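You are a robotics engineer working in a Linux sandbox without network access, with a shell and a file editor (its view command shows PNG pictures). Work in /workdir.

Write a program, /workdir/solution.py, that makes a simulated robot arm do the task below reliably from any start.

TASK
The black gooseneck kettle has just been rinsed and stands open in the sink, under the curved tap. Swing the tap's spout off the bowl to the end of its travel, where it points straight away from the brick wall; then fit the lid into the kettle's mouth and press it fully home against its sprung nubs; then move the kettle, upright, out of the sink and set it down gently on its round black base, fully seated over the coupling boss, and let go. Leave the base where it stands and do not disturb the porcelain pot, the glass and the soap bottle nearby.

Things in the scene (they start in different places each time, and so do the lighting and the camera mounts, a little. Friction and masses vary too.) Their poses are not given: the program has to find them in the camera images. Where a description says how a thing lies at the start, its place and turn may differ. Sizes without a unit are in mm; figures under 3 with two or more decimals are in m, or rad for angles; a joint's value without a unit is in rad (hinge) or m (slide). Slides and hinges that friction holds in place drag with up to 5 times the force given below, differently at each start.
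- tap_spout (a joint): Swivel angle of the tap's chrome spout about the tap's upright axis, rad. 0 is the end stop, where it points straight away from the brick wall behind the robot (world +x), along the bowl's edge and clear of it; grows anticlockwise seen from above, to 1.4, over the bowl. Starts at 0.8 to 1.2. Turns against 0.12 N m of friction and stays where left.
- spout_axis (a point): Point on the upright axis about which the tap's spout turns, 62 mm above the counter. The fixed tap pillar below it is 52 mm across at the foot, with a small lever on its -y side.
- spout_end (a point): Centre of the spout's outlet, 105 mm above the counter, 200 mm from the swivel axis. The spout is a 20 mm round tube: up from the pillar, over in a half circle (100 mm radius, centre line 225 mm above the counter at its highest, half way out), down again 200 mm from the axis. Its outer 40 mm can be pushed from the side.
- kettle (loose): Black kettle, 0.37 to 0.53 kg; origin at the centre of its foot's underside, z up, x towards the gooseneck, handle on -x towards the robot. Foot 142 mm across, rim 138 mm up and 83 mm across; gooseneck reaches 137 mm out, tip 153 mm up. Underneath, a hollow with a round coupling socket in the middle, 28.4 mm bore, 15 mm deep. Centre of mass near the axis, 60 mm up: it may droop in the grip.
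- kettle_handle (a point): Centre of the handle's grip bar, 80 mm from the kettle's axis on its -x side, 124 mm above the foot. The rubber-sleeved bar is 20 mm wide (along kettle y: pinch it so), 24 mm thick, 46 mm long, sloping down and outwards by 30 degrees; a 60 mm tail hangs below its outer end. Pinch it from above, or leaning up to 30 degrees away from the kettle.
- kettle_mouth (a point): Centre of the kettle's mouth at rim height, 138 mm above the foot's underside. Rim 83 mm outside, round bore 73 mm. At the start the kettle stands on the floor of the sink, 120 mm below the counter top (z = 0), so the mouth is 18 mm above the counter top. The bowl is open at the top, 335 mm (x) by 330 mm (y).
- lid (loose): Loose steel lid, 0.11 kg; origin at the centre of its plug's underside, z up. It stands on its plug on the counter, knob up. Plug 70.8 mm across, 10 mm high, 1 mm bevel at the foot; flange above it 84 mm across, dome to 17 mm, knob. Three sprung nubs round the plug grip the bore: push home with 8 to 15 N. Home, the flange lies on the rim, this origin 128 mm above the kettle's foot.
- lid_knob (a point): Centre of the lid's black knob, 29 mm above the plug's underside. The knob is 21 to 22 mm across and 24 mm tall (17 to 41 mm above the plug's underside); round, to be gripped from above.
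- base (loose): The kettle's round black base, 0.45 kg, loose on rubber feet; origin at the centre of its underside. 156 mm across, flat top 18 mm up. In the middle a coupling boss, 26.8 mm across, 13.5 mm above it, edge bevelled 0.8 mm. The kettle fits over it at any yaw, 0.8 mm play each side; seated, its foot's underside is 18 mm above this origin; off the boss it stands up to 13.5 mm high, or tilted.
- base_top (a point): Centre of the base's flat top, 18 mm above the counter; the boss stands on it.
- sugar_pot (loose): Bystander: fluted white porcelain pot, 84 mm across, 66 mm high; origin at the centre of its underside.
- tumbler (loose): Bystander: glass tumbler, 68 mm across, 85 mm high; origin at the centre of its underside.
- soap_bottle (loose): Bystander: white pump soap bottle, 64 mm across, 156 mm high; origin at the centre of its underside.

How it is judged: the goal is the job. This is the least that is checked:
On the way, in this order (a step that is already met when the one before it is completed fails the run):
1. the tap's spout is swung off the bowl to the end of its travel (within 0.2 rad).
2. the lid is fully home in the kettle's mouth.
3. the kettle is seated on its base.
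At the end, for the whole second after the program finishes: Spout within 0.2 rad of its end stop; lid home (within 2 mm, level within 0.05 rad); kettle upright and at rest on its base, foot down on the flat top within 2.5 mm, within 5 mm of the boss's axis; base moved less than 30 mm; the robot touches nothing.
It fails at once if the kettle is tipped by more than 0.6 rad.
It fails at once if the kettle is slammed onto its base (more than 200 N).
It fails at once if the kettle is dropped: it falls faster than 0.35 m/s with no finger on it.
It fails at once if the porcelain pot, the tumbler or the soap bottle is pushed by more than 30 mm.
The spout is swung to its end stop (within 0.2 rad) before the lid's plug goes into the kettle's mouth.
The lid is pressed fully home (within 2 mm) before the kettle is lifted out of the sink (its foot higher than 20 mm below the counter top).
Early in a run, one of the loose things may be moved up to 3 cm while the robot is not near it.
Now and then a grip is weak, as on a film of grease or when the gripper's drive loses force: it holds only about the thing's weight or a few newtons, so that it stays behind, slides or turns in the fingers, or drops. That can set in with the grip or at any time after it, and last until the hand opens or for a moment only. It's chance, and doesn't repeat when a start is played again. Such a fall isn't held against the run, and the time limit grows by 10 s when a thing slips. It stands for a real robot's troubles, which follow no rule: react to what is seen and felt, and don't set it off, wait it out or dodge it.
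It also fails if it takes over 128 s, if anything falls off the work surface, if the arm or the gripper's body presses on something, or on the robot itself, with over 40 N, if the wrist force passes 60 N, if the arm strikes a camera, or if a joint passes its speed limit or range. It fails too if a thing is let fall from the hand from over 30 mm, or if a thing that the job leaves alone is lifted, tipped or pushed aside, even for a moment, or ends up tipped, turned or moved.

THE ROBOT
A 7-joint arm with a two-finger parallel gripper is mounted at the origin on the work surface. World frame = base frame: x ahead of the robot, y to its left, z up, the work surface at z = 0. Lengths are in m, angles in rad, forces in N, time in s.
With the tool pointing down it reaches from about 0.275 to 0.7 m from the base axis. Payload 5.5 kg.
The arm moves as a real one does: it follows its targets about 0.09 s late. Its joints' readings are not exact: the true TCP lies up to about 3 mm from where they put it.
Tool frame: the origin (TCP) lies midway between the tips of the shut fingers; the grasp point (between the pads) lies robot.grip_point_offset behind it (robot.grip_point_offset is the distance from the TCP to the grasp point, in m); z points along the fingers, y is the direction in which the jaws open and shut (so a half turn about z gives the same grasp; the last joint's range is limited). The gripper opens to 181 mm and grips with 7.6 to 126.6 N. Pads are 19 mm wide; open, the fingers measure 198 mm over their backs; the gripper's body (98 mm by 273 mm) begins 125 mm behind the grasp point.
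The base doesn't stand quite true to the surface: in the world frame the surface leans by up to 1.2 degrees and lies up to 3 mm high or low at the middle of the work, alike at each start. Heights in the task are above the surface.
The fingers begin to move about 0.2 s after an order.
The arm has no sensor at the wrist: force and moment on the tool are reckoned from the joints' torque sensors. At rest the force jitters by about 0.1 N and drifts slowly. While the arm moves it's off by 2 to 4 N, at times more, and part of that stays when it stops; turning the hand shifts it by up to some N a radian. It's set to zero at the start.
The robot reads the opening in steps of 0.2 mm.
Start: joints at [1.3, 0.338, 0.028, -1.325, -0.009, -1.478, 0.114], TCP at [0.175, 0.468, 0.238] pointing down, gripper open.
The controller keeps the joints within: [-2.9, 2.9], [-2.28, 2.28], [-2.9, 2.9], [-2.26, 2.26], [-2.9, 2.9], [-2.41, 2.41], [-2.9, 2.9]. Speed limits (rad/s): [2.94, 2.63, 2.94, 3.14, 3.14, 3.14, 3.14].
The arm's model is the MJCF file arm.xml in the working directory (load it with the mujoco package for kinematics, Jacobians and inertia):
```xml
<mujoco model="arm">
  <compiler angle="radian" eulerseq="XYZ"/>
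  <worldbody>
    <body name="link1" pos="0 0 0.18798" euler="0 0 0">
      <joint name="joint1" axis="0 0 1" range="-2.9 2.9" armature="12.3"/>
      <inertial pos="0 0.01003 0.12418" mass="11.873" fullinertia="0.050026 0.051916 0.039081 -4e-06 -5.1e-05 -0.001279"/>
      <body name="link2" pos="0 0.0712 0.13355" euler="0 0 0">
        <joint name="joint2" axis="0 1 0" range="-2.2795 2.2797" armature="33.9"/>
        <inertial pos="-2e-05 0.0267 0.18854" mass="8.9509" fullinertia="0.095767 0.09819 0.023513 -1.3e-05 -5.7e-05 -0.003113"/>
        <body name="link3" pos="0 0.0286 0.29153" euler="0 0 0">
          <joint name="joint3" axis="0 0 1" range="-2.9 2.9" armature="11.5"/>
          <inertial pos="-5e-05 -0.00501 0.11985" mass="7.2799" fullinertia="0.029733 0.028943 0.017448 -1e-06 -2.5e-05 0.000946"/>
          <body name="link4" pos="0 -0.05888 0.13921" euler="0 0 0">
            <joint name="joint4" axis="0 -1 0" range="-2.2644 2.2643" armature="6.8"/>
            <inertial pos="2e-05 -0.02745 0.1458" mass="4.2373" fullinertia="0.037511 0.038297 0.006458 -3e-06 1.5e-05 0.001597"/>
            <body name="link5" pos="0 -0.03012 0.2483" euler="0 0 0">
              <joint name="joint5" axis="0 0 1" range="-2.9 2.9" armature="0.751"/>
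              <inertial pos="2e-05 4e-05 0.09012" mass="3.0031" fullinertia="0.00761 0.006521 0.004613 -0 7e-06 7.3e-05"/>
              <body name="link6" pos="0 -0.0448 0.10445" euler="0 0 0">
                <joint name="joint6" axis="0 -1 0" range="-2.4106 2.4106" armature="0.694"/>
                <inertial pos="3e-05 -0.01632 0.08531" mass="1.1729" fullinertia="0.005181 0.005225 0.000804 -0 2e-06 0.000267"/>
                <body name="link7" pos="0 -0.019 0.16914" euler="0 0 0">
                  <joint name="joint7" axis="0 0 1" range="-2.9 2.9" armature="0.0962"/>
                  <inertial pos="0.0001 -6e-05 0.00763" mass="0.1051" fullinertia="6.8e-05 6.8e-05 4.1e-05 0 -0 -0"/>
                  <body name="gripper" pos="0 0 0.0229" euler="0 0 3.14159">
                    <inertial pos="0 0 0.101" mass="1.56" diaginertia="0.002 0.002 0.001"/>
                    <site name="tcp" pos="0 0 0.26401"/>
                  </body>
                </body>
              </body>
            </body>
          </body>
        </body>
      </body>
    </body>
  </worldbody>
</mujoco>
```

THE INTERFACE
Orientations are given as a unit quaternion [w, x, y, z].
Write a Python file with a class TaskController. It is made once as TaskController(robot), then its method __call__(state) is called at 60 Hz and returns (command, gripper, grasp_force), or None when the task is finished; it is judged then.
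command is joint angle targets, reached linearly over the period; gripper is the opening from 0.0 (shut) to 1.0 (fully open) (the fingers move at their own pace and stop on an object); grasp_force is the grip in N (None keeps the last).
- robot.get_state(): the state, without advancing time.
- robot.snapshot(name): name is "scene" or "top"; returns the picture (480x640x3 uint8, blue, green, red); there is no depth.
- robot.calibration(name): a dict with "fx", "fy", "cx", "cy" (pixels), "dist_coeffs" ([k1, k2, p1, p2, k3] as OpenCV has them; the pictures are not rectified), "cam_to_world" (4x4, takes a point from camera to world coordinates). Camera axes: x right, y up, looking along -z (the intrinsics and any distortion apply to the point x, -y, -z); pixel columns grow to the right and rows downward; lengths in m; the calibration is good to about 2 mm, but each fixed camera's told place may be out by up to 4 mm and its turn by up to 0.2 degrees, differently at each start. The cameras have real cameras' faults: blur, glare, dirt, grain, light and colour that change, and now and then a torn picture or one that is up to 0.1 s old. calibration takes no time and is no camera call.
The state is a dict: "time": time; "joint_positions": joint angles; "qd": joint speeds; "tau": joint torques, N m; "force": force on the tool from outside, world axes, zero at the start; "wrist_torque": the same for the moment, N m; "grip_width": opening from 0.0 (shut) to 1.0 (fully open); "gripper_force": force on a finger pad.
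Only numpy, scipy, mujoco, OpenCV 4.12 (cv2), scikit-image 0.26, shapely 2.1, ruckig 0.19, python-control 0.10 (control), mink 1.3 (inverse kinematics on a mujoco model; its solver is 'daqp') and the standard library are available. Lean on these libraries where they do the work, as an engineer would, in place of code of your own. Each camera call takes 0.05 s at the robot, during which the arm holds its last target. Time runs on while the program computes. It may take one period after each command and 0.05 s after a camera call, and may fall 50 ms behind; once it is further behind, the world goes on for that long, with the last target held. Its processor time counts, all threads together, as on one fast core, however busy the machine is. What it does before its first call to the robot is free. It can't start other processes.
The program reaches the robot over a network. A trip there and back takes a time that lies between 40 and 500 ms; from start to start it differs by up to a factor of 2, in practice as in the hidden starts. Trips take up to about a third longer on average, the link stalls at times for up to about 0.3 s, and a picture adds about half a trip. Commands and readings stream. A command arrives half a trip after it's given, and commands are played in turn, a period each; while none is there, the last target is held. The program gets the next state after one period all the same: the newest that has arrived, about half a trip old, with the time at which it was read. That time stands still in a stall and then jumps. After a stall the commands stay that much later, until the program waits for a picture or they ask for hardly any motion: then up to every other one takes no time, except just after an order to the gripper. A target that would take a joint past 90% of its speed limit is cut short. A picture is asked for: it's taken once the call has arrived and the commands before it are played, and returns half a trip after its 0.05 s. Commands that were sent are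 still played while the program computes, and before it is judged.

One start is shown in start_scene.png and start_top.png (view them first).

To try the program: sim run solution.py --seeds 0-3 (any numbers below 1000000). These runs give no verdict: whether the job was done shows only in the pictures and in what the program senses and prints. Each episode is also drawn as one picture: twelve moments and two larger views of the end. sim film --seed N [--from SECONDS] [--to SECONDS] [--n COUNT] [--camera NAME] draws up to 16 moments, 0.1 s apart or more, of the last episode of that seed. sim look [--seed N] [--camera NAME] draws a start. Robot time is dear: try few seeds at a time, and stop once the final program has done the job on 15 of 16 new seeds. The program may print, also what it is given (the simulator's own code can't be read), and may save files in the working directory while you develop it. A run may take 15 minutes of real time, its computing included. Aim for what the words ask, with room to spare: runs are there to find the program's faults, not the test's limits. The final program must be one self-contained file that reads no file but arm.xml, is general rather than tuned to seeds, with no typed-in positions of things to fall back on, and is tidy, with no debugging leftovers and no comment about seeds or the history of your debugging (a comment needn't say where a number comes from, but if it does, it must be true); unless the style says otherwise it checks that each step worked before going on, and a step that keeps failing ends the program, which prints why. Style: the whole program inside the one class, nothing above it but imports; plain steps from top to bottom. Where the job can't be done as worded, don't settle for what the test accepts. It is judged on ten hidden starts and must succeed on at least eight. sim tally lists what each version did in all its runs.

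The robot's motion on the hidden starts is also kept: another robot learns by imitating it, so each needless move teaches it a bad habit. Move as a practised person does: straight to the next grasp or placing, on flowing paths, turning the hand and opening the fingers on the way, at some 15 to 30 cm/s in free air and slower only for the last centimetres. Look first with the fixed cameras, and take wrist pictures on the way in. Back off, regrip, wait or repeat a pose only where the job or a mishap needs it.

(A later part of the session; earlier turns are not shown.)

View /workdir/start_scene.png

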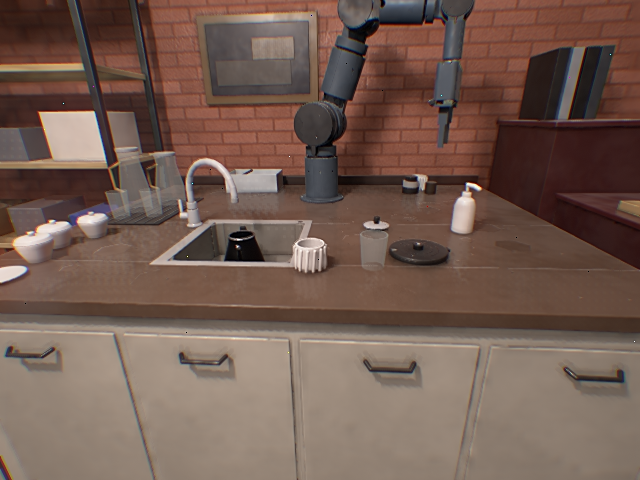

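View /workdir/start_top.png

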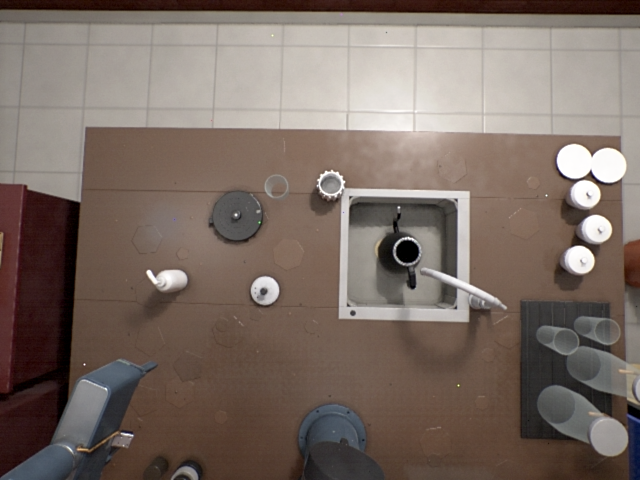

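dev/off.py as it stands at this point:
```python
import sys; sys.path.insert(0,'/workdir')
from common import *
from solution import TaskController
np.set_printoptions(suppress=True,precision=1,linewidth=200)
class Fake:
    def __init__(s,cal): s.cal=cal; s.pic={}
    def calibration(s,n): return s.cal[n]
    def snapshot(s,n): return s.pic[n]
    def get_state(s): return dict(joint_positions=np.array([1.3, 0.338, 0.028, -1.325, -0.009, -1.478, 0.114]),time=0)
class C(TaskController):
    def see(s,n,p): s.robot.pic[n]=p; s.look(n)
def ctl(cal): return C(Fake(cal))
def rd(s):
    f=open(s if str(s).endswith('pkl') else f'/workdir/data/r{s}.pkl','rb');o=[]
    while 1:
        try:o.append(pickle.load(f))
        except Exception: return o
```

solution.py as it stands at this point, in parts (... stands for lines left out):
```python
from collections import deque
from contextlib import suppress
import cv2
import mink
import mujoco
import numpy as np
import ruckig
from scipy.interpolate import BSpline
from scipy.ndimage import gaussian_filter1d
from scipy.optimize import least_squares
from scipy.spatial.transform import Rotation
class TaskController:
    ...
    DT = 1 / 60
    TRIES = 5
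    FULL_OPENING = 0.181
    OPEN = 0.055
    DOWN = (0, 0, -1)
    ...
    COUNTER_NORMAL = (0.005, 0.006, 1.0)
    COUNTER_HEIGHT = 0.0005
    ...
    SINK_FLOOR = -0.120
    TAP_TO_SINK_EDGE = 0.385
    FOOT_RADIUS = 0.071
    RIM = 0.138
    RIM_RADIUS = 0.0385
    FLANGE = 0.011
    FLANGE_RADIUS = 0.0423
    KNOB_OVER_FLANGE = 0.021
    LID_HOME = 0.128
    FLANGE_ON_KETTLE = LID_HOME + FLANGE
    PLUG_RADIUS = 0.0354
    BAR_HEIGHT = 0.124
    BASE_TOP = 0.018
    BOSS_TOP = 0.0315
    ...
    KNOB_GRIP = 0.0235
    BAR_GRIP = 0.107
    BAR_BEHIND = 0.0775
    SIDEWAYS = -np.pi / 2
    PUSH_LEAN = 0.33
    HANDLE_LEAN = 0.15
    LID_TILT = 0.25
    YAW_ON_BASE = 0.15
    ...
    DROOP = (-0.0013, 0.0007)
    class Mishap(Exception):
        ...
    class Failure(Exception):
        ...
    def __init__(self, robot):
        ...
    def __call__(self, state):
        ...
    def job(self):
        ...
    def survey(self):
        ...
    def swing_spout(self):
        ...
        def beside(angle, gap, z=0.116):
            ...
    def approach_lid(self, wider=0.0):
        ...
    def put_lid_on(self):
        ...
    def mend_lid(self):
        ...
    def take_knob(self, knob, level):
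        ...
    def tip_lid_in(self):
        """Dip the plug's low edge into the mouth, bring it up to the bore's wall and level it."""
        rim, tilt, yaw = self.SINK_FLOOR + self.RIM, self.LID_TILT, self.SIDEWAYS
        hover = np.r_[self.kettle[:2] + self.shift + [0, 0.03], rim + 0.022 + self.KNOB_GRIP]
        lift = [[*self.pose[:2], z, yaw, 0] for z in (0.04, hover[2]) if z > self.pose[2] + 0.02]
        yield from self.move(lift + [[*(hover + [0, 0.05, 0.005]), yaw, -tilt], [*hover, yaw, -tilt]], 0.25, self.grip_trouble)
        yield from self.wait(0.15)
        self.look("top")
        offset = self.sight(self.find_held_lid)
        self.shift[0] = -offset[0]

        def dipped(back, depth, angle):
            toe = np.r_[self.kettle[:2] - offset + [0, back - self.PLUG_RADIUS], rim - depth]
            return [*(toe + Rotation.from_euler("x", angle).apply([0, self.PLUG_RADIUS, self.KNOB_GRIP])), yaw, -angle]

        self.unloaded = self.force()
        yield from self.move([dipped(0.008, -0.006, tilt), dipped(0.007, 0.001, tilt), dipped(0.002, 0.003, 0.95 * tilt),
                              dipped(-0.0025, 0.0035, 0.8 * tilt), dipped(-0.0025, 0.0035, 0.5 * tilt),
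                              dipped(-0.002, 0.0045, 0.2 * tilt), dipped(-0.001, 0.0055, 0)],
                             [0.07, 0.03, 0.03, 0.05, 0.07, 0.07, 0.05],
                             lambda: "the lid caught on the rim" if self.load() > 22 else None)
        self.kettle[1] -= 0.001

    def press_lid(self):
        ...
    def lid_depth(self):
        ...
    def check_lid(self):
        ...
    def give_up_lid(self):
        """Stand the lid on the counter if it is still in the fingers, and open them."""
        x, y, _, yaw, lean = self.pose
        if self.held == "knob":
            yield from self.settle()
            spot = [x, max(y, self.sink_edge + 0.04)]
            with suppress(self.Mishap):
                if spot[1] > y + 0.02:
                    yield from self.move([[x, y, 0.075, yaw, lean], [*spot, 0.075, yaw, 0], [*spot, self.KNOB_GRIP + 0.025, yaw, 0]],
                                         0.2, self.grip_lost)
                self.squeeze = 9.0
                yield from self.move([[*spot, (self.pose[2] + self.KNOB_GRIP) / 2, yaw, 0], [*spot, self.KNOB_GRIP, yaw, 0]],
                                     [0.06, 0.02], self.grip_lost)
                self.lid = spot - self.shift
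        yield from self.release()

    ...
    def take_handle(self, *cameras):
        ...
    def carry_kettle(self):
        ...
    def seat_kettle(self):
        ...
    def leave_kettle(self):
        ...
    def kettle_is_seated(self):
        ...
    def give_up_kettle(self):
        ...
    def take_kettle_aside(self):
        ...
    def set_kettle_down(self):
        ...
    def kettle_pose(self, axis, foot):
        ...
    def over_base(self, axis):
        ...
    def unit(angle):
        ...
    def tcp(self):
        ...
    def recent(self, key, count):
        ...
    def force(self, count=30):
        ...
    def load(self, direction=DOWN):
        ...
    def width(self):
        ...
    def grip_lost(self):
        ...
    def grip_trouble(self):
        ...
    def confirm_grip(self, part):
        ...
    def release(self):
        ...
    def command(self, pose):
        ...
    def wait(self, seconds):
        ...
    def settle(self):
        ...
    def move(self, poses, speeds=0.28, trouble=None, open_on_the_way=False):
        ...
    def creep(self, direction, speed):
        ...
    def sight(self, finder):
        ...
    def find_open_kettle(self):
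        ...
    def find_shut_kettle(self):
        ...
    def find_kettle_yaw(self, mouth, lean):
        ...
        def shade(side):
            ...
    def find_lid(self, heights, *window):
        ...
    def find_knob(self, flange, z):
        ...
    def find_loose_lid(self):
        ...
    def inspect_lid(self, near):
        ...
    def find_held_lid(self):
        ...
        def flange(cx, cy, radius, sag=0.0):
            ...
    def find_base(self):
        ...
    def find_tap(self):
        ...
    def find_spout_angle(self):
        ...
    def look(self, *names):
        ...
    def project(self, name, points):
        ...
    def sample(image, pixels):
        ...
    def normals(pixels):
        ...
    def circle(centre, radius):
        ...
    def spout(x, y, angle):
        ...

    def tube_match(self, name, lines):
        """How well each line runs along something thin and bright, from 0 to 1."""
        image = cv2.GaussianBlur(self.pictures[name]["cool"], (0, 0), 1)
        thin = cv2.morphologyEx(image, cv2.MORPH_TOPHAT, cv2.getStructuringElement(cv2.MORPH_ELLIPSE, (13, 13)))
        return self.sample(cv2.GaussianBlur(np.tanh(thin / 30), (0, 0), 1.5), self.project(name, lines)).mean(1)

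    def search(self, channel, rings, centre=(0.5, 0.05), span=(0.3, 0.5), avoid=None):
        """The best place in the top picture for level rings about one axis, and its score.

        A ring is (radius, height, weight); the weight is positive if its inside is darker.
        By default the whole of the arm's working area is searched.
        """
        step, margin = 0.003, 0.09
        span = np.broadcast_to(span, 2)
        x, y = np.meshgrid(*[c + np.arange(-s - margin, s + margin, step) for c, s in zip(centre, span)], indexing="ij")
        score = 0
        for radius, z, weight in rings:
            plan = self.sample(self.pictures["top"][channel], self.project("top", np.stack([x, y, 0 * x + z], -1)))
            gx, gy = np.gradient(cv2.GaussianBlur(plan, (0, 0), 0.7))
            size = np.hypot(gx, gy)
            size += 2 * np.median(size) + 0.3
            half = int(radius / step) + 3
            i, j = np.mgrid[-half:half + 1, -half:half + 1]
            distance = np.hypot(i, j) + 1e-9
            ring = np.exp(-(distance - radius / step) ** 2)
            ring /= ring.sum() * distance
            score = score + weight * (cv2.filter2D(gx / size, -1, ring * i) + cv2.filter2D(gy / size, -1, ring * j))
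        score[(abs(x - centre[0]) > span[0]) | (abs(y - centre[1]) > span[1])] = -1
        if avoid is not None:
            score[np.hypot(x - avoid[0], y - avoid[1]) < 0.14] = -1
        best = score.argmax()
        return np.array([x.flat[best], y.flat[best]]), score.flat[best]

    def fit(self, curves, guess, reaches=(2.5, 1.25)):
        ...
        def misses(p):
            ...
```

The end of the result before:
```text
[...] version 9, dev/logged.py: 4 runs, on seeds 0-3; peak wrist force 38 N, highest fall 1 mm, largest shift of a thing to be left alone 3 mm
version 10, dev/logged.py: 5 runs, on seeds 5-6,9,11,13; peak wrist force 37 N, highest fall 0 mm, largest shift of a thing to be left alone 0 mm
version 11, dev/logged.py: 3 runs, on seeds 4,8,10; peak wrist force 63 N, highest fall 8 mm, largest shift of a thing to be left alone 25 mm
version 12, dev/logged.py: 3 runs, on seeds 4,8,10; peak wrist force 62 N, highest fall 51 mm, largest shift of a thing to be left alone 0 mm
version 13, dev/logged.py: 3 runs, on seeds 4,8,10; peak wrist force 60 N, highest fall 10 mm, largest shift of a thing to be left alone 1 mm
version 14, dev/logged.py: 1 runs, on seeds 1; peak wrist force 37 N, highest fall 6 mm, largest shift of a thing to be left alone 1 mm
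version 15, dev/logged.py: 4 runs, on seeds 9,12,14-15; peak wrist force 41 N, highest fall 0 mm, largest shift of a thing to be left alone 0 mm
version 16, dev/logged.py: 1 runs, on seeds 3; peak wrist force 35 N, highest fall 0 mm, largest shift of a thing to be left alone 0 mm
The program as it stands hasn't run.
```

```bash
cd /workdir && sed -n 335,612p solution.py
```

```bash
cd /workdir && cat dev/a.py; cat dev/common.py; ls data pics | head -100
```

```text
    def seat_kettle(self):
        """Centre the kettle by its lid, lower the socket over the boss and feel the foot land."""
        tcp, hand = self.tcp(), self.pose[3:]
        if trouble := self.grip_trouble():
            raise self.Mishap(trouble)
        seen, _ = self.sight(lambda: self.find_lid([tcp[2] - self.BAR_GRIP + self.FLANGE_ON_KETTLE], self.base, 0.025))
        aim = tcp[:2] + self.base - (seen + self.DROOP)
        entry, seat = self.BAR_GRIP + self.BOSS_TOP, self.BAR_GRIP + self.BASE_TOP
        self.unloaded = self.force(1)

        # If the socket lands on the boss, lift it and try a little to each side in turn.
        for at in [aim] + [aim + 0.003 * self.unit(angle) for angle in np.radians([0, 180, 60, 240, 120, 300])]:
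            lift = [[*self.pose[:2], entry + 0.009, *hand]] if self.pose[2] < entry + 0.009 else []
            yield from self.move(lift + [[*at, entry + 0.009, *hand], [*at, entry + 0.002, *hand]], 0.025)
            while self.load() < 8 and self.tcp()[2] > entry - 0.002:
                yield from self.creep(self.DOWN, 0.0028)
            if self.tcp()[2] <= entry - 0.002:
                break
            if self.tcp()[2] > entry + 0.004:
                raise self.Mishap("the kettle hangs askew in the fingers")
        else:
            raise self.Mishap("the kettle's socket does not find the boss")

        while self.load() < (8 if self.tcp()[2] < seat + 0.003 else 18) and self.pose[2] > seat - 0.008:
            running_free = self.pose[2] > seat + 0.0015 and self.load() < 6
            yield from self.creep(self.DOWN, 0.006 if running_free else 0.0015)
        if self.tcp()[2] > seat + 0.004:
            raise self.Mishap("the kettle sticks on the boss")

    def leave_kettle(self):
        yield from self.release()
        yield from self.move([self.pose + np.r_[-0.012 * self.unit(self.pose[3]), 0.07, 0, 0]], 0.2)
        self.look("top")
        if not self.kettle_is_seated():
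            raise self.Mishap("the kettle does not stand centred on its base")

    def kettle_is_seated(self):
        """Off the boss the kettle leans, which carries its lid well off the base's axis."""
        try:
            seen, _ = self.find_lid([self.BASE_TOP + self.FLANGE_ON_KETTLE], self.base, 0.02)
        except self.Mishap:
            return False
        return np.linalg.norm(seen - self.base) < 0.005

    def give_up_kettle(self):
        """Put the kettle down if it is still in the fingers, stand back and find it afresh."""
        yield from self.settle()
        if self.held and not self.grip_lost():
            if self.over_base(self.pose[:2] + self.BAR_BEHIND * self.unit(self.pose[3])) and not self.grip_trouble():
                yield from self.take_kettle_aside()
            yield from self.set_kettle_down()
        yield from self.release()
        x, y, z, yaw, lean = self.pose
        yield from self.move([[x, y, max(z + 0.08, 0.24), yaw, lean], [0.32, y / 2, 0.28, 0, 0]])
        self.opening = 1.5 * self.OPEN
        self.look("top")
        self.kettle, self.kettle_level = self.sight(self.find_shut_kettle)

    def take_kettle_aside(self):
        """Carry the kettle off the base to the free counter beside the sink."""
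        spots = np.array([[self.tap[0] + ahead, self.sink_edge + 0.08] for ahead in (0.06, 0.19)])
        spot = spots[np.linalg.norm(spots - self.base, axis=1).argmax()]
        clear = max(self.pose[2] - self.BAR_GRIP + 0.025, 0.065)
        up = [*self.pose[:2], self.BAR_GRIP + clear, *self.pose[3:]]
        yield from self.move([up, up, self.kettle_pose(spot, clear), self.kettle_pose(spot, 0.04)], 0.15)

    def set_kettle_down(self):
        """Ease the grip to a hinge and let the kettle down about the front edge of its foot, which must not be pushed."""
        heading, hand = self.unit(self.pose[3]), self.pose[3:]
        axis = self.pose[:2] + self.BAR_BEHIND * heading
        in_sink = axis[1] < self.sink_edge - 0.02
        level = self.SINK_FLOOR if in_sink else self.BASE_TOP if self.over_base(axis) else 0.0
        strut = complex(self.BAR_BEHIND + self.FOOT_RADIUS, self.BAR_HEIGHT)
        sine = (self.BAR_HEIGHT + max(self.pose[2] - level - self.BAR_GRIP, 0)) / abs(strut)
        arc = strut * np.exp(1j * np.linspace(np.arcsin(min(sine, 1)) - np.angle(strut), 0, 4))
        edge = self.pose[:2] + arc[0].real * heading
        if not in_sink:
            edge[1] = max(edge[1], self.sink_edge + 0.06)
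        elif sine > 1:
            edge = self.kettle[:2] + self.shift + self.FOOT_RADIUS * heading
        path = np.array([[*(edge - p.real * heading), level + p.imag - self.BAR_HEIGHT + self.BAR_GRIP, *hand] for p in arc])
        if in_sink:
            # The handle's tail has to clear the bowl's rear wall.
            path[:, 0] = np.maximum(path[:, 0], self.tap[0] + 0.012)
        self.squeeze = 10.0
        yield from self.move([[*path[0, :2], *self.pose[2:]], *path], [0.15, 0.1, 0.08, 0.06, 0.03])

    def kettle_pose(self, axis, foot):
        """The hand pose that holds the kettle's axis over a place, with its foot at a height."""
        behind = axis + self.shift - self.BAR_BEHIND * self.unit(self.YAW_ON_BASE)
        return np.r_[behind, foot + self.BAR_GRIP, self.YAW_ON_BASE, self.HANDLE_LEAN]

    def over_base(self, axis):
        return np.linalg.norm(axis - self.base) < 0.135

    # ------------------------------------------------------------------ hand and arm

    @staticmethod
    def unit(angle):
        return np.array([np.cos(angle), np.sin(angle)])

    def tcp(self):
        """Where the joints' readings put the TCP."""
        self.data.qpos[:] = self.state["joint_positions"]
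        mujoco.mj_kinematics(self.model, self.data)
        return self.frame.T @ (self.data.site("tcp").xpos - self.origin)

    def recent(self, key, count):
        return [state[key] for state in list(self.history)[-count:]]

    def force(self, count=30):
        return np.mean(self.recent("force", count), axis=0)

    def load(self, direction=DOWN):
        """The force that opposes a push, over the reading kept in `unloaded`."""
        return (self.unloaded - self.force(2)) @ direction

    def width(self):
        return self.state["grip_width"] * self.FULL_OPENING

    def grip_lost(self):
        if self.held and self.width() < 0.012:
            return f"the {self.held} slipped out of the fingers"
        return None

    def grip_trouble(self):
        if not self.grip_lost() and max(self.recent("gripper_force", 4)) < 0.5 * self.squeeze:
            return f"the grip on the {self.held} went weak"
        return self.grip_lost()

    def confirm_grip(self, part):
        """Wait for the closing fingers to bear on the part."""
        for _ in range(round(1.5 / self.DT)):
            yield
            if 0.016 < self.width() < 0.026 and min(self.recent("gripper_force", 4)) > 0.7 * self.squeeze:
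                self.held = part
                return
            if self.width() < 0.012:
                break
        raise self.Mishap(f"the fingers got no firm hold of the {part}")

    def release(self):
        self.held, self.opening = None, self.OPEN
        for _ in range(round(2 / self.DT)):
            if self.width() > 0.024:
                break
            yield

    def command(self, pose):
        self.pose = np.array(pose, float)
        rotation = self.frame @ Rotation.from_euler("ZYX", [pose[3], -pose[4], np.pi]).as_matrix()
        self.reach.set_target(mink.SE3.from_rotation_and_translation(
            mink.SO3.from_matrix(rotation), self.frame @ self.pose[:3] + self.origin))
        for _ in range(2):
            step = mink.solve_ik(self.arm, [self.reach, self.posture], 1.0, "daqp", 1e-6, limits=self.limits)
            self.arm.integrate_inplace(step, 1.0)

    def wait(self, seconds):
        for _ in range(round(seconds / self.DT)):
            yield

    def settle(self):
        """Wait for the late readings to catch up with the hand."""
        for _ in range(round(0.8 / self.DT)):
            if np.linalg.norm(self.tcp() - self.pose[:3]) < 0.002:
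                break
            yield

    def move(self, poses, speeds=0.28, trouble=None, open_on_the_way=False):
        """Follow a spline that is steered by the poses and ends at the last of them.

        `speeds` holds one speed in all or one per pose. If `trouble()` names a reason,
        the arm brakes and a mishap is raised.
        """
        speeds = np.broadcast_to(speeds, len(poses))
        points = np.c_[np.vstack([self.pose, poses]), np.r_[speeds[0], speeds]]
        degree = min(2, len(poses))
        curve = BSpline(np.r_[[0] * degree, np.linspace(0, 1, len(points) - degree + 1), [1] * degree], points, degree)

        # Time along the curve at the wanted speed, slower in tight bends. Turning counts as travel.
        u = np.linspace(0, 1, 401)
        samples = curve(u)
        strides = np.diff(samples[:, :5], axis=0) * [1, 1, 1, 0.15, 0.3]
        lengths = np.linalg.norm(strides, axis=1) + 1e-9
        bend = np.linalg.norm(np.gradient(strides / lengths[:, None], axis=0), axis=1) / lengths
        slowness = np.maximum(1 / samples[1:, 5], np.sqrt(bend / (4 * samples[1:, 5])))
        clock = np.r_[0, np.cumsum(gaussian_filter1d(lengths * slowness, 6))]

        timer, plan, now = ruckig.Ruckig(1, self.DT), ruckig.InputParameter(1), ruckig.OutputParameter(1)
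        plan.target_position = [clock[-1]]
        plan.max_velocity, plan.max_acceleration, plan.max_jerk = [1.0], [3.0], [15.0]
        reason, result = None, ruckig.Result.Working
        while result == ruckig.Result.Working:
            if trouble and not reason and (reason := trouble()):
                plan.control_interface = ruckig.ControlInterface.Velocity
                plan.max_acceleration, plan.max_jerk = [6.0], [60.0]
            result = timer.update(plan, now)
            now.pass_to_input(plan)
            self.command(curve(np.interp(now.new_position[0], clock, u))[:5])
            if open_on_the_way and now.new_position[0] > 0.1:
                self.opening = self.OPEN
            yield
        if reason:
            raise self.Mishap(reason)

    def creep(self, direction, speed):
        """One period of slow advance towards a contact.

        The arm is stiff and its readings are late, so the speed sets the peak force.
        The hand waits while the link stalls.
        """
        if reason := self.grip_lost():
            raise self.Mishap(reason)
        if np.ptp(self.recent("time", 6)) > 0:
            self.command(self.pose + np.r_[direction, 0, 0] * speed * self.DT)
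        yield

    # ------------------------------------------------------------------ finding the things

    def sight(self, finder):
        """Run a finder, on fresh pictures if it fails."""
        for _ in range(2):
            try:
                return finder()
            except self.Mishap:
                self.look("top")
        return finder()

    def find_open_kettle(self):
        """x, y and yaw of the kettle in the sink, from its bright rim round the dark mouth."""
        rim = self.SINK_FLOOR + self.RIM
        at, score = self.search("grey", [(0.0365, rim, 0.5), (0.0415, rim, -0.25), (self.FOOT_RADIUS, self.SINK_FLOOR + 0.005, 0.25)])
        if score < 0.33:
            raise self.Mishap("the kettle's mouth is not to be seen")
        (x, y, _), _ = self.fit([("top", "grey", "ridge", lambda p: self.circle([p[0], p[1], rim - 0.002], p[2]))], [*at, self.RIM_RADIUS])
        return np.array([x, y, self.find_kettle_yaw([x, y, rim], Rotation.identity())])

    def find_shut_kettle(self):
        """The kettle with its lid on: place, yaw and level of an upright kettle whose handle would be where this one's is."""
        at, z = self.find_lid([level + self.FLANGE_ON_KETTLE for level in (self.SINK_FLOOR, 0.0)])
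        lean = Rotation.identity()
        if at[1] > self.sink_edge:
            at, z = self.find_lid([(self.BASE_TOP if self.over_base(at) else 0.0) + self.FLANGE_ON_KETTLE], at, 0.05)
        if self.over_base(at):
            dx, dy = np.clip((self.find_knob(at, z) - at) / self.KNOB_OVER_FLANGE, -0.3, 0.3)
            lean = Rotation.from_rotvec([-dy, dx, 0])
        yaw = self.find_kettle_yaw([*at, z], lean)
        to_grip = np.r_[-self.BAR_BEHIND * self.unit(yaw), self.BAR_GRIP - self.FLANGE_ON_KETTLE]
        x, y, z = [*at, z] + lean.apply(to_grip) - to_grip
        return np.array([x, y, yaw]), z - self.FLANGE_ON_KETTLE

    def find_kettle_yaw(self, mouth, lean):
        """Match the dark handle, the dark gooseneck and its bright tip."""
        bar = np.linspace(-0.096, -0.066, 10)
        r = np.r_[bar, 0.074, 0.080, 0.086, 0.108, 0.112, 0.116, 0.128, 0.131, 0.134]
        z = np.r_[self.BAR_HEIGHT + (bar + 0.08) * np.tan(np.pi / 6), 0.030, 0.033, 0.038, 0.130, 0.139, 0.145, [0.153] * 3]
        half_width = np.r_[[0.012] * 10, [0.006] * 6, [0.004] * 3]
        dark = np.r_[[1] * 16, [-1] * 3]
        yaw = np.arange(-1.2, 1.2, 0.005)[:, None]

        def shade(side):
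            points = np.stack([r * np.cos(yaw) - side * np.sin(yaw), r * np.sin(yaw) + side * np.cos(yaw), z - self.RIM + 0 * yaw], -1)
            return self.sample(self.pictures["top"]["grey"], self.project("top", points @ lean.as_matrix().T + mouth))

        edges = np.array([dark * (shade(s * (half_width + 0.003)) - shade(s * (half_width - 0.003))) for s in (-1, 1)])
        score = np.tanh(edges / np.percentile(abs(edges), 95)).mean((0, 2))
        return yaw[gaussian_filter1d(score, 2).argmax(), 0]

    def find_lid(self, heights, *window):
        """The bright flange with its dark knob, and the one of the heights that fits best."""
        matches = [(*self.search("cool", [(self.FLANGE_RADIUS, z, -0.6), (0.010, z + 0.025, 0.4)], *window), z) for z in heights]
        at, score, z = max(matches, key=lambda match: match[1])
        if score < (0.35 if window else 0.5):
            raise self.Mishap("the lid is not to be seen, knob up")
        flange, _ = self.fit([("top", "cool", "bright", lambda p: self.circle([p[0], p[1], z], p[2]))], [*at, self.FLANGE_RADIUS])
        return flange[:2], z

    def find_knob(self, flange, z):
```

```text
from off import *
import glob
for f in sorted(glob.glob('data/r*.pkl')):
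    o=rd(f)
    if o[0][0]!='cal': continue
    c=ctl(o[0][1]);P=[e for e in o if e[0]=='pic']
    c.see('top',P[0][2]);c.see('scene',P[1][2]);c.survey(); R=[(.0423,.011,-.6),(.010,.036,.4)]
    out=[c.search('cool',R)[1],c.search('cool',R,avoid=c.lid)[1]]
    c.see('top',P[2][2]); out+=[c.search('cool',R,c.lid,.04)[1],c.search('cool',R,avoid=c.lid)[1]]
    c.see('top',P[-1][2]); out+=[c.search('cool',R,c.lid,.04)[1]]
    print(f,'survey/other, approach/other, empty place',np.array(out)*100)
import pickle,cv2,numpy as np
def load(s): return pickle.load(open(f'/workdir/data/s{s}.pkl','rb'))
def proj(cal,P):
    P=np.asarray(P,float);T=cal['cam_to_world'];c=(P-T[:3,3])@T[:3,:3]
    x=c[...,0]/-c[...,2];y=c[...,1]/c[...,2];k1,k2,p1,p2,k3=cal['dist_coeffs'];r=x*x+y*y
    g=1+r*(k1+r*(k2+r*k3))
    return np.stack([cal['fx']*(x*g+2*p1*x*y+p2*(r+2*x*x))+cal['cx'],cal['fy']*(y*g+p1*(r+2*y*y)+2*p2*x*y)+cal['cy']],-1)
def warp(img,cal,z,x0,x1,y0,y1,st):
    X,Y=np.meshgrid(np.arange(x1,x0,-st),np.arange(y1,y0,-st),indexing='ij')
    uv=proj(cal,np.stack([X,Y,0*X+z],-1)).astype(np.float32)
    return cv2.remap(img,uv[...,0],uv[...,1],cv2.INTER_CUBIC)
data:
keep
lean10.pkl
probe.pkl
r0.pkl
r1.pkl
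r10.pkl
r11.pkl
r12.pkl
r13.pkl
r14.pkl
r15.pkl
r2.pkl
r3.pkl
r4.pkl
r5.pkl
r6.pkl
r7.pkl
r8.pkl
r9.pkl
s0.pkl
s1.pkl
s10.pkl
s11.pkl
s12.pkl
s13.pkl
s14.pkl
s15.pkl
s2.pkl
s3.pkl
s4.pkl
s5.pkl
s6.pkl
s7.pkl
s8.pkl
s9.pkl

pics:
S0.png
S1.png
T0.png
T1.png
a.png
b.png
c.png
d.png
film_19_7.png
film_20_7.png
film_21_7.png
film_22_7.png
film_23_7.png
film_27_0.png
film_27_1.png
film_27_2.png
film_27_3.png
film_31_0.png
film_31_1.png
film_31_2.png
film_31_3.png
film_36_11.png
film_36_13.png
film_36_5.png
film_36_6.png
film_36_9.png
film_39_10.png
film_39_4.png
film_39_8.png
film_42_10.png
film_42_4.png
film_42_8.png
film_45_10.png
film_45_4.png
film_45_8.png
film_46_1.png
film_50_12.png
film_50_14.png
film_50_15.png
film_50_9.png
film_51_3.png
look_1.png
look_2.png
look_3.png
look_4.png
part_0_7.png
part_1_10.png
part_2_4.png
part_3_10.png
```

```bash
cd /workdir && cat > dev/a.py <<'E'
from off import *
import glob
for s in range(16):
    o=rd(s)
    if o[0][0]!='cal': continue
    c=ctl(o[0][1]);P=[e for e in o if e[0]=='pic']
    c.see('top',P[0][2]);c.see('scene',P[1][2]);c.survey(); R=[(.0423,.011,-.6),(.010,.036,.4)]
    a=c.search('cool',R); b=c.search('cool',R,avoid=c.lid)
    k=c.search('cool',[(.010,.036,1)],a[0],.004)[1]; kb=c.search('cool',[(.010,.036,1)],b[0],.004)[1]
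    d=c.search('cool',R,(0.45,0.05),(0.25,0.5),avoid=c.lid)
    print(s,'lid',a[0]*1000,round(a[1],2),round(k,2),'other',b[0]*1000,round(b[1],2),round(kb,2),'near',d[0]*1000,round(d[1],2),'base',c.base*1000,'kettle',c.kettle*1000)
E
cd dev && python a.py
```

```text
Traceback (most recent call last):
  File "/workdir/dev/a.py", line 6, in <module>
    c=ctl(o[0][1]);P=[e for e in o if e[0]=='pic']
  File "/workdir/dev/off.py", line 12, in ctl
    def ctl(cal): return C(Fake(cal))
                         ~^^^^^^^^^^^
  File "/workdir/solution.py", line 75, in __init__
    self.model = mujoco.MjModel.from_xml_path("arm.xml")
                 ~~~~~~~~~~~~~~~~~~~~~~~~~~~~^^^^^^^^^^^
ValueError: ParseXML: Error opening file 'arm.xml'
```

```bash
cd /workdir && python dev/a.py
```

```text
0 lid [620.  69.] 0.92 0.85 other [ 452. -408.] 0.55 0.66 near [ 452. -408.] 0.54 base [491.1 389.2] kettle [ 533.8 -195.8   95. ]
1 lid [581. 135.] 0.95 0.94 other [776.  51.] 0.65 0.52 near [407. 543.] 0.48 base [421.  300.4] kettle [ 580.4 -195.3  265. ]
2 lid [545.  84.] 0.89 0.86 other [746. 177.] 0.54 0.32 near [371. -63.] 0.43 base [500.3 283.7] kettle [ 528.7 -212.5 -235. ]
3 lid [572.   0.] 0.89 0.89 other [788.  60.] 0.61 0.55 near [ 446. -249.] 0.52 base [469.9 312.3] kettle [ 549.2 -264.2  -25. ]
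4 lid [515.  42.] 0.94 0.9 other [752.  90.] 0.64 0.5 near [ 545. -201.] 0.5 base [538.2 314.6] kettle [ 545.2 -198.1  245. ]
5 lid [464. 138.] 0.92 0.88 other [767. 192.] 0.43 0.43 near [386. -33.] 0.42 base [475.2 362.6] kettle [ 553.4 -230.1  -70. ]
6 lid [497.  84.] 0.82 0.83 other [734. 162.] 0.48 0.44 near [467. 522.] 0.44 base [504.6 320.3] kettle [ 551.6 -176.7  145. ]
7 lid [458. 192.] 0.94 0.9 other [791.  99.] 0.73 0.5 near [ 455. -372.] 0.56 base [458.6 369.8] kettle [ 546.1 -204.3 -400. ]
8 lid [497. 132.] 0.93 0.94 other [767. 261.] 0.7 0.52 near [ 467. -135.] 0.48 base [396.2 387.5] kettle [ 566.1 -150.7  -50. ]
9 lid [512. 147.] 0.72 0.73 other [ 587. -201.] 0.45 0.11 near [ 587. -201.] 0.45 base [429.9 289.5] kettle [ 586.4 -200.1  290. ]
10 lid [527.  27.] 0.93 0.9 other [797. 150.] 0.59 0.36 near [ 485. -411.] 0.47 base [608.7 334.7] kettle [ 547.9 -223.3  155. ]
11 lid [557.  87.] 0.79 0.82 other [767. 180.] 0.59 0.43 near [362. -51.] 0.38 base [477.7 284.3] kettle [ 515.2 -240.2 -340. ]
12 lid [353. 237.] 0.93 0.91 other [782.  99.] 0.72 0.64 near [ 434. -189.] 0.62 base [548.9 255. ] kettle [ 531.3 -193.   125. ]
13 lid [488. 135.] 0.85 0.82 other [392. -27.] 0.4 0.77 near [392. -27.] 0.4 base [626.7 224.6] kettle [ 558.  -223.6  100. ]
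14 lid [632. 168.] 0.91 0.91 other [ 590. -204.] 0.44 0.06 near [ 590. -204.] 0.44 base [424.8 361.5] kettle [ 587.8 -202.4  215. ]
15 lid [452.  57.] 0.94 0.86 other [776.  36.] 0.53 0.36 near [ 464. -384.] 0.5 base [505.3 229.4] kettle [ 538.2 -185.6  170. ]
```

```bash
cd /workdir && python - <<'E'
s=open('solution.py').read()
def rep(a,b):
    global s
    assert s.count(a)==1,a
    s=s.replace(a,b)
rep("centre=(0.5, 0.05), span=(0.3, 0.5), avoid=None","centre=(0.45, 0.05), span=(0.25, 0.5), avoid=None")
rep("By default the whole of the arm's working area is searched.","By default the search covers the counter as far ahead as the arm reaches.")
rep("""        yield from self.move(lift + [[*(hover + [0, 0.05, 0.005]), yaw, -tilt], [*hover, yaw, -tilt]], 0.25, self.grip_trouble)
""","""        yield from self.move(lift + [[*(hover + [0, 0.05, 0.005]), yaw, -tilt], [*hover, yaw, -tilt]],
                             0.25, self.grip_trouble)
""")
rep("""                    yield from self.move([[x, y, 0.075, yaw, lean], [*spot, 0.075, yaw, 0], [*spot, self.KNOB_GRIP + 0.025, yaw, 0]],
                                         0.2, self.grip_lost)
""","""                    yield from self.move([[x, y, 0.075, yaw, lean], [*spot, 0.075, yaw, 0],
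                                          [*spot, self.KNOB_GRIP + 0.025, yaw, 0]], 0.2, self.grip_lost)
""")
rep("""        at, score = self.search("grey", [(0.0365, rim, 0.5), (0.0415, rim, -0.25), (self.FOOT_RADIUS, self.SINK_FLOOR + 0.005, 0.25)])
""","""        at, score = self.search("grey", [(0.0365, rim, 0.5), (0.0415, rim, -0.25),
                                         (self.FOOT_RADIUS, self.SINK_FLOOR + 0.005, 0.25)])
""")
rep("""        (x, y, _), _ = self.fit([("top", "grey", "ridge", lambda p: self.circle([p[0], p[1], rim - 0.002], p[2]))], [*at, self.RIM_RADIUS])
""","""        (x, y, _), _ = self.fit([("top", "grey", "ridge", lambda p: self.circle([p[0], p[1], rim - 0.002], p[2]))],
                                [*at, self.RIM_RADIUS])
""")
rep("""            points = np.stack([r * np.cos(yaw) - side * np.sin(yaw), r * np.sin(yaw) + side * np.cos(yaw), z - self.RIM + 0 * yaw], -1)
""","""            points = np.stack([r * np.cos(yaw) - side * np.sin(yaw), r * np.sin(yaw) + side * np.cos(yaw),
                               z - self.RIM + 0 * yaw], -1)
""")
rep("""        flange, _ = self.fit([("top", "cool", "bright", lambda p: self.circle([p[0], p[1], z], p[2]))], [*at, self.FLANGE_RADIUS])
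""","""        flange, _ = self.fit([("top", "cool", "bright", lambda p: self.circle([p[0], p[1], z], p[2]))],
                             [*at, self.FLANGE_RADIUS])
""")
open('solution.py','w').write(s)
E
awk 'length>130{print FILENAME": "FNR": "length}' solution.py; python dev/a.py | cut -c1-200
```

```text
0 lid [620.  69.] 0.9 0.85 other [ 452. -408.] 0.54 0.66 near [ 452. -408.] 0.54 base [491.1 389.2] kettle [ 533.8 -195.8   95. ]
1 lid [581. 135.] 0.94 0.94 other [407. 543.] 0.48 0.45 near [407. 543.] 0.48 base [421.  300.4] kettle [ 580.4 -195.3  265. ]
2 lid [545.  84.] 0.88 0.86 other [371. -63.] 0.43 0.77 near [371. -63.] 0.43 base [500.3 283.7] kettle [ 528.7 -212.5 -235. ]
3 lid [572.   0.] 0.89 0.89 other [ 446. -249.] 0.52 0.62 near [ 446. -249.] 0.52 base [469.9 312.3] kettle [ 549.2 -264.2  -25. ]
4 lid [515.  42.] 0.93 0.9 other [ 545. -201.] 0.5 0.1 near [ 545. -201.] 0.5 base [538.2 314.6] kettle [ 545.2 -198.1  245. ]
5 lid [464. 138.] 0.91 0.88 other [386. -33.] 0.42 0.85 near [386. -33.] 0.42 base [475.2 362.6] kettle [ 553.4 -230.1  -70. ]
6 lid [497.  84.] 0.82 0.83 other [467. 522.] 0.44 0.54 near [467. 522.] 0.44 base [504.6 320.3] kettle [ 551.6 -176.7  145. ]
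7 lid [458. 192.] 0.94 0.9 other [ 455. -372.] 0.56 0.65 near [ 455. -372.] 0.56 base [458.6 369.8] kettle [ 546.1 -204.3 -400. ]
8 lid [497. 132.] 0.93 0.94 other [ 467. -135.] 0.48 0.61 near [ 467. -135.] 0.48 base [396.2 387.5] kettle [ 566.1 -150.7  -50. ]
9 lid [512. 147.] 0.72 0.73 other [ 587. -201.] 0.45 0.11 near [ 587. -201.] 0.45 base [429.9 289.5] kettle [ 586.4 -200.1  290. ]
10 lid [527.  27.] 0.92 0.9 other [ 485. -411.] 0.47 0.47 near [ 485. -411.] 0.47 base [608.7 334.7] kettle [ 547.9 -223.3  155. ]
11 lid [557.  87.] 0.79 0.82 other [362. -51.] 0.38 0.68 near [362. -51.] 0.38 base [477.7 284.3] kettle [ 515.2 -240.2 -340. ]
12 lid [353. 237.] 0.92 0.91 other [ 434. -189.] 0.62 0.56 near [ 434. -189.] 0.62 base [548.9 255. ] kettle [ 531.3 -193.   125. ]
13 lid [488. 135.] 0.85 0.82 other [392. -27.] 0.4 0.77 near [392. -27.] 0.4 base [626.7 224.6] kettle [ 558.  -223.6  100. ]
14 lid [632. 168.] 0.91 0.91 other [ 590. -204.] 0.44 0.06 near [ 590. -204.] 0.44 base [424.8 361.5] kettle [ 587.8 -202.4  215. ]
15 lid [452.  57.] 0.94 0.86 other [ 464. -384.] 0.5 0.46 near [ 464. -384.] 0.5 base [505.3 229.4] kettle [ 538.2 -185.6  170. ]
```

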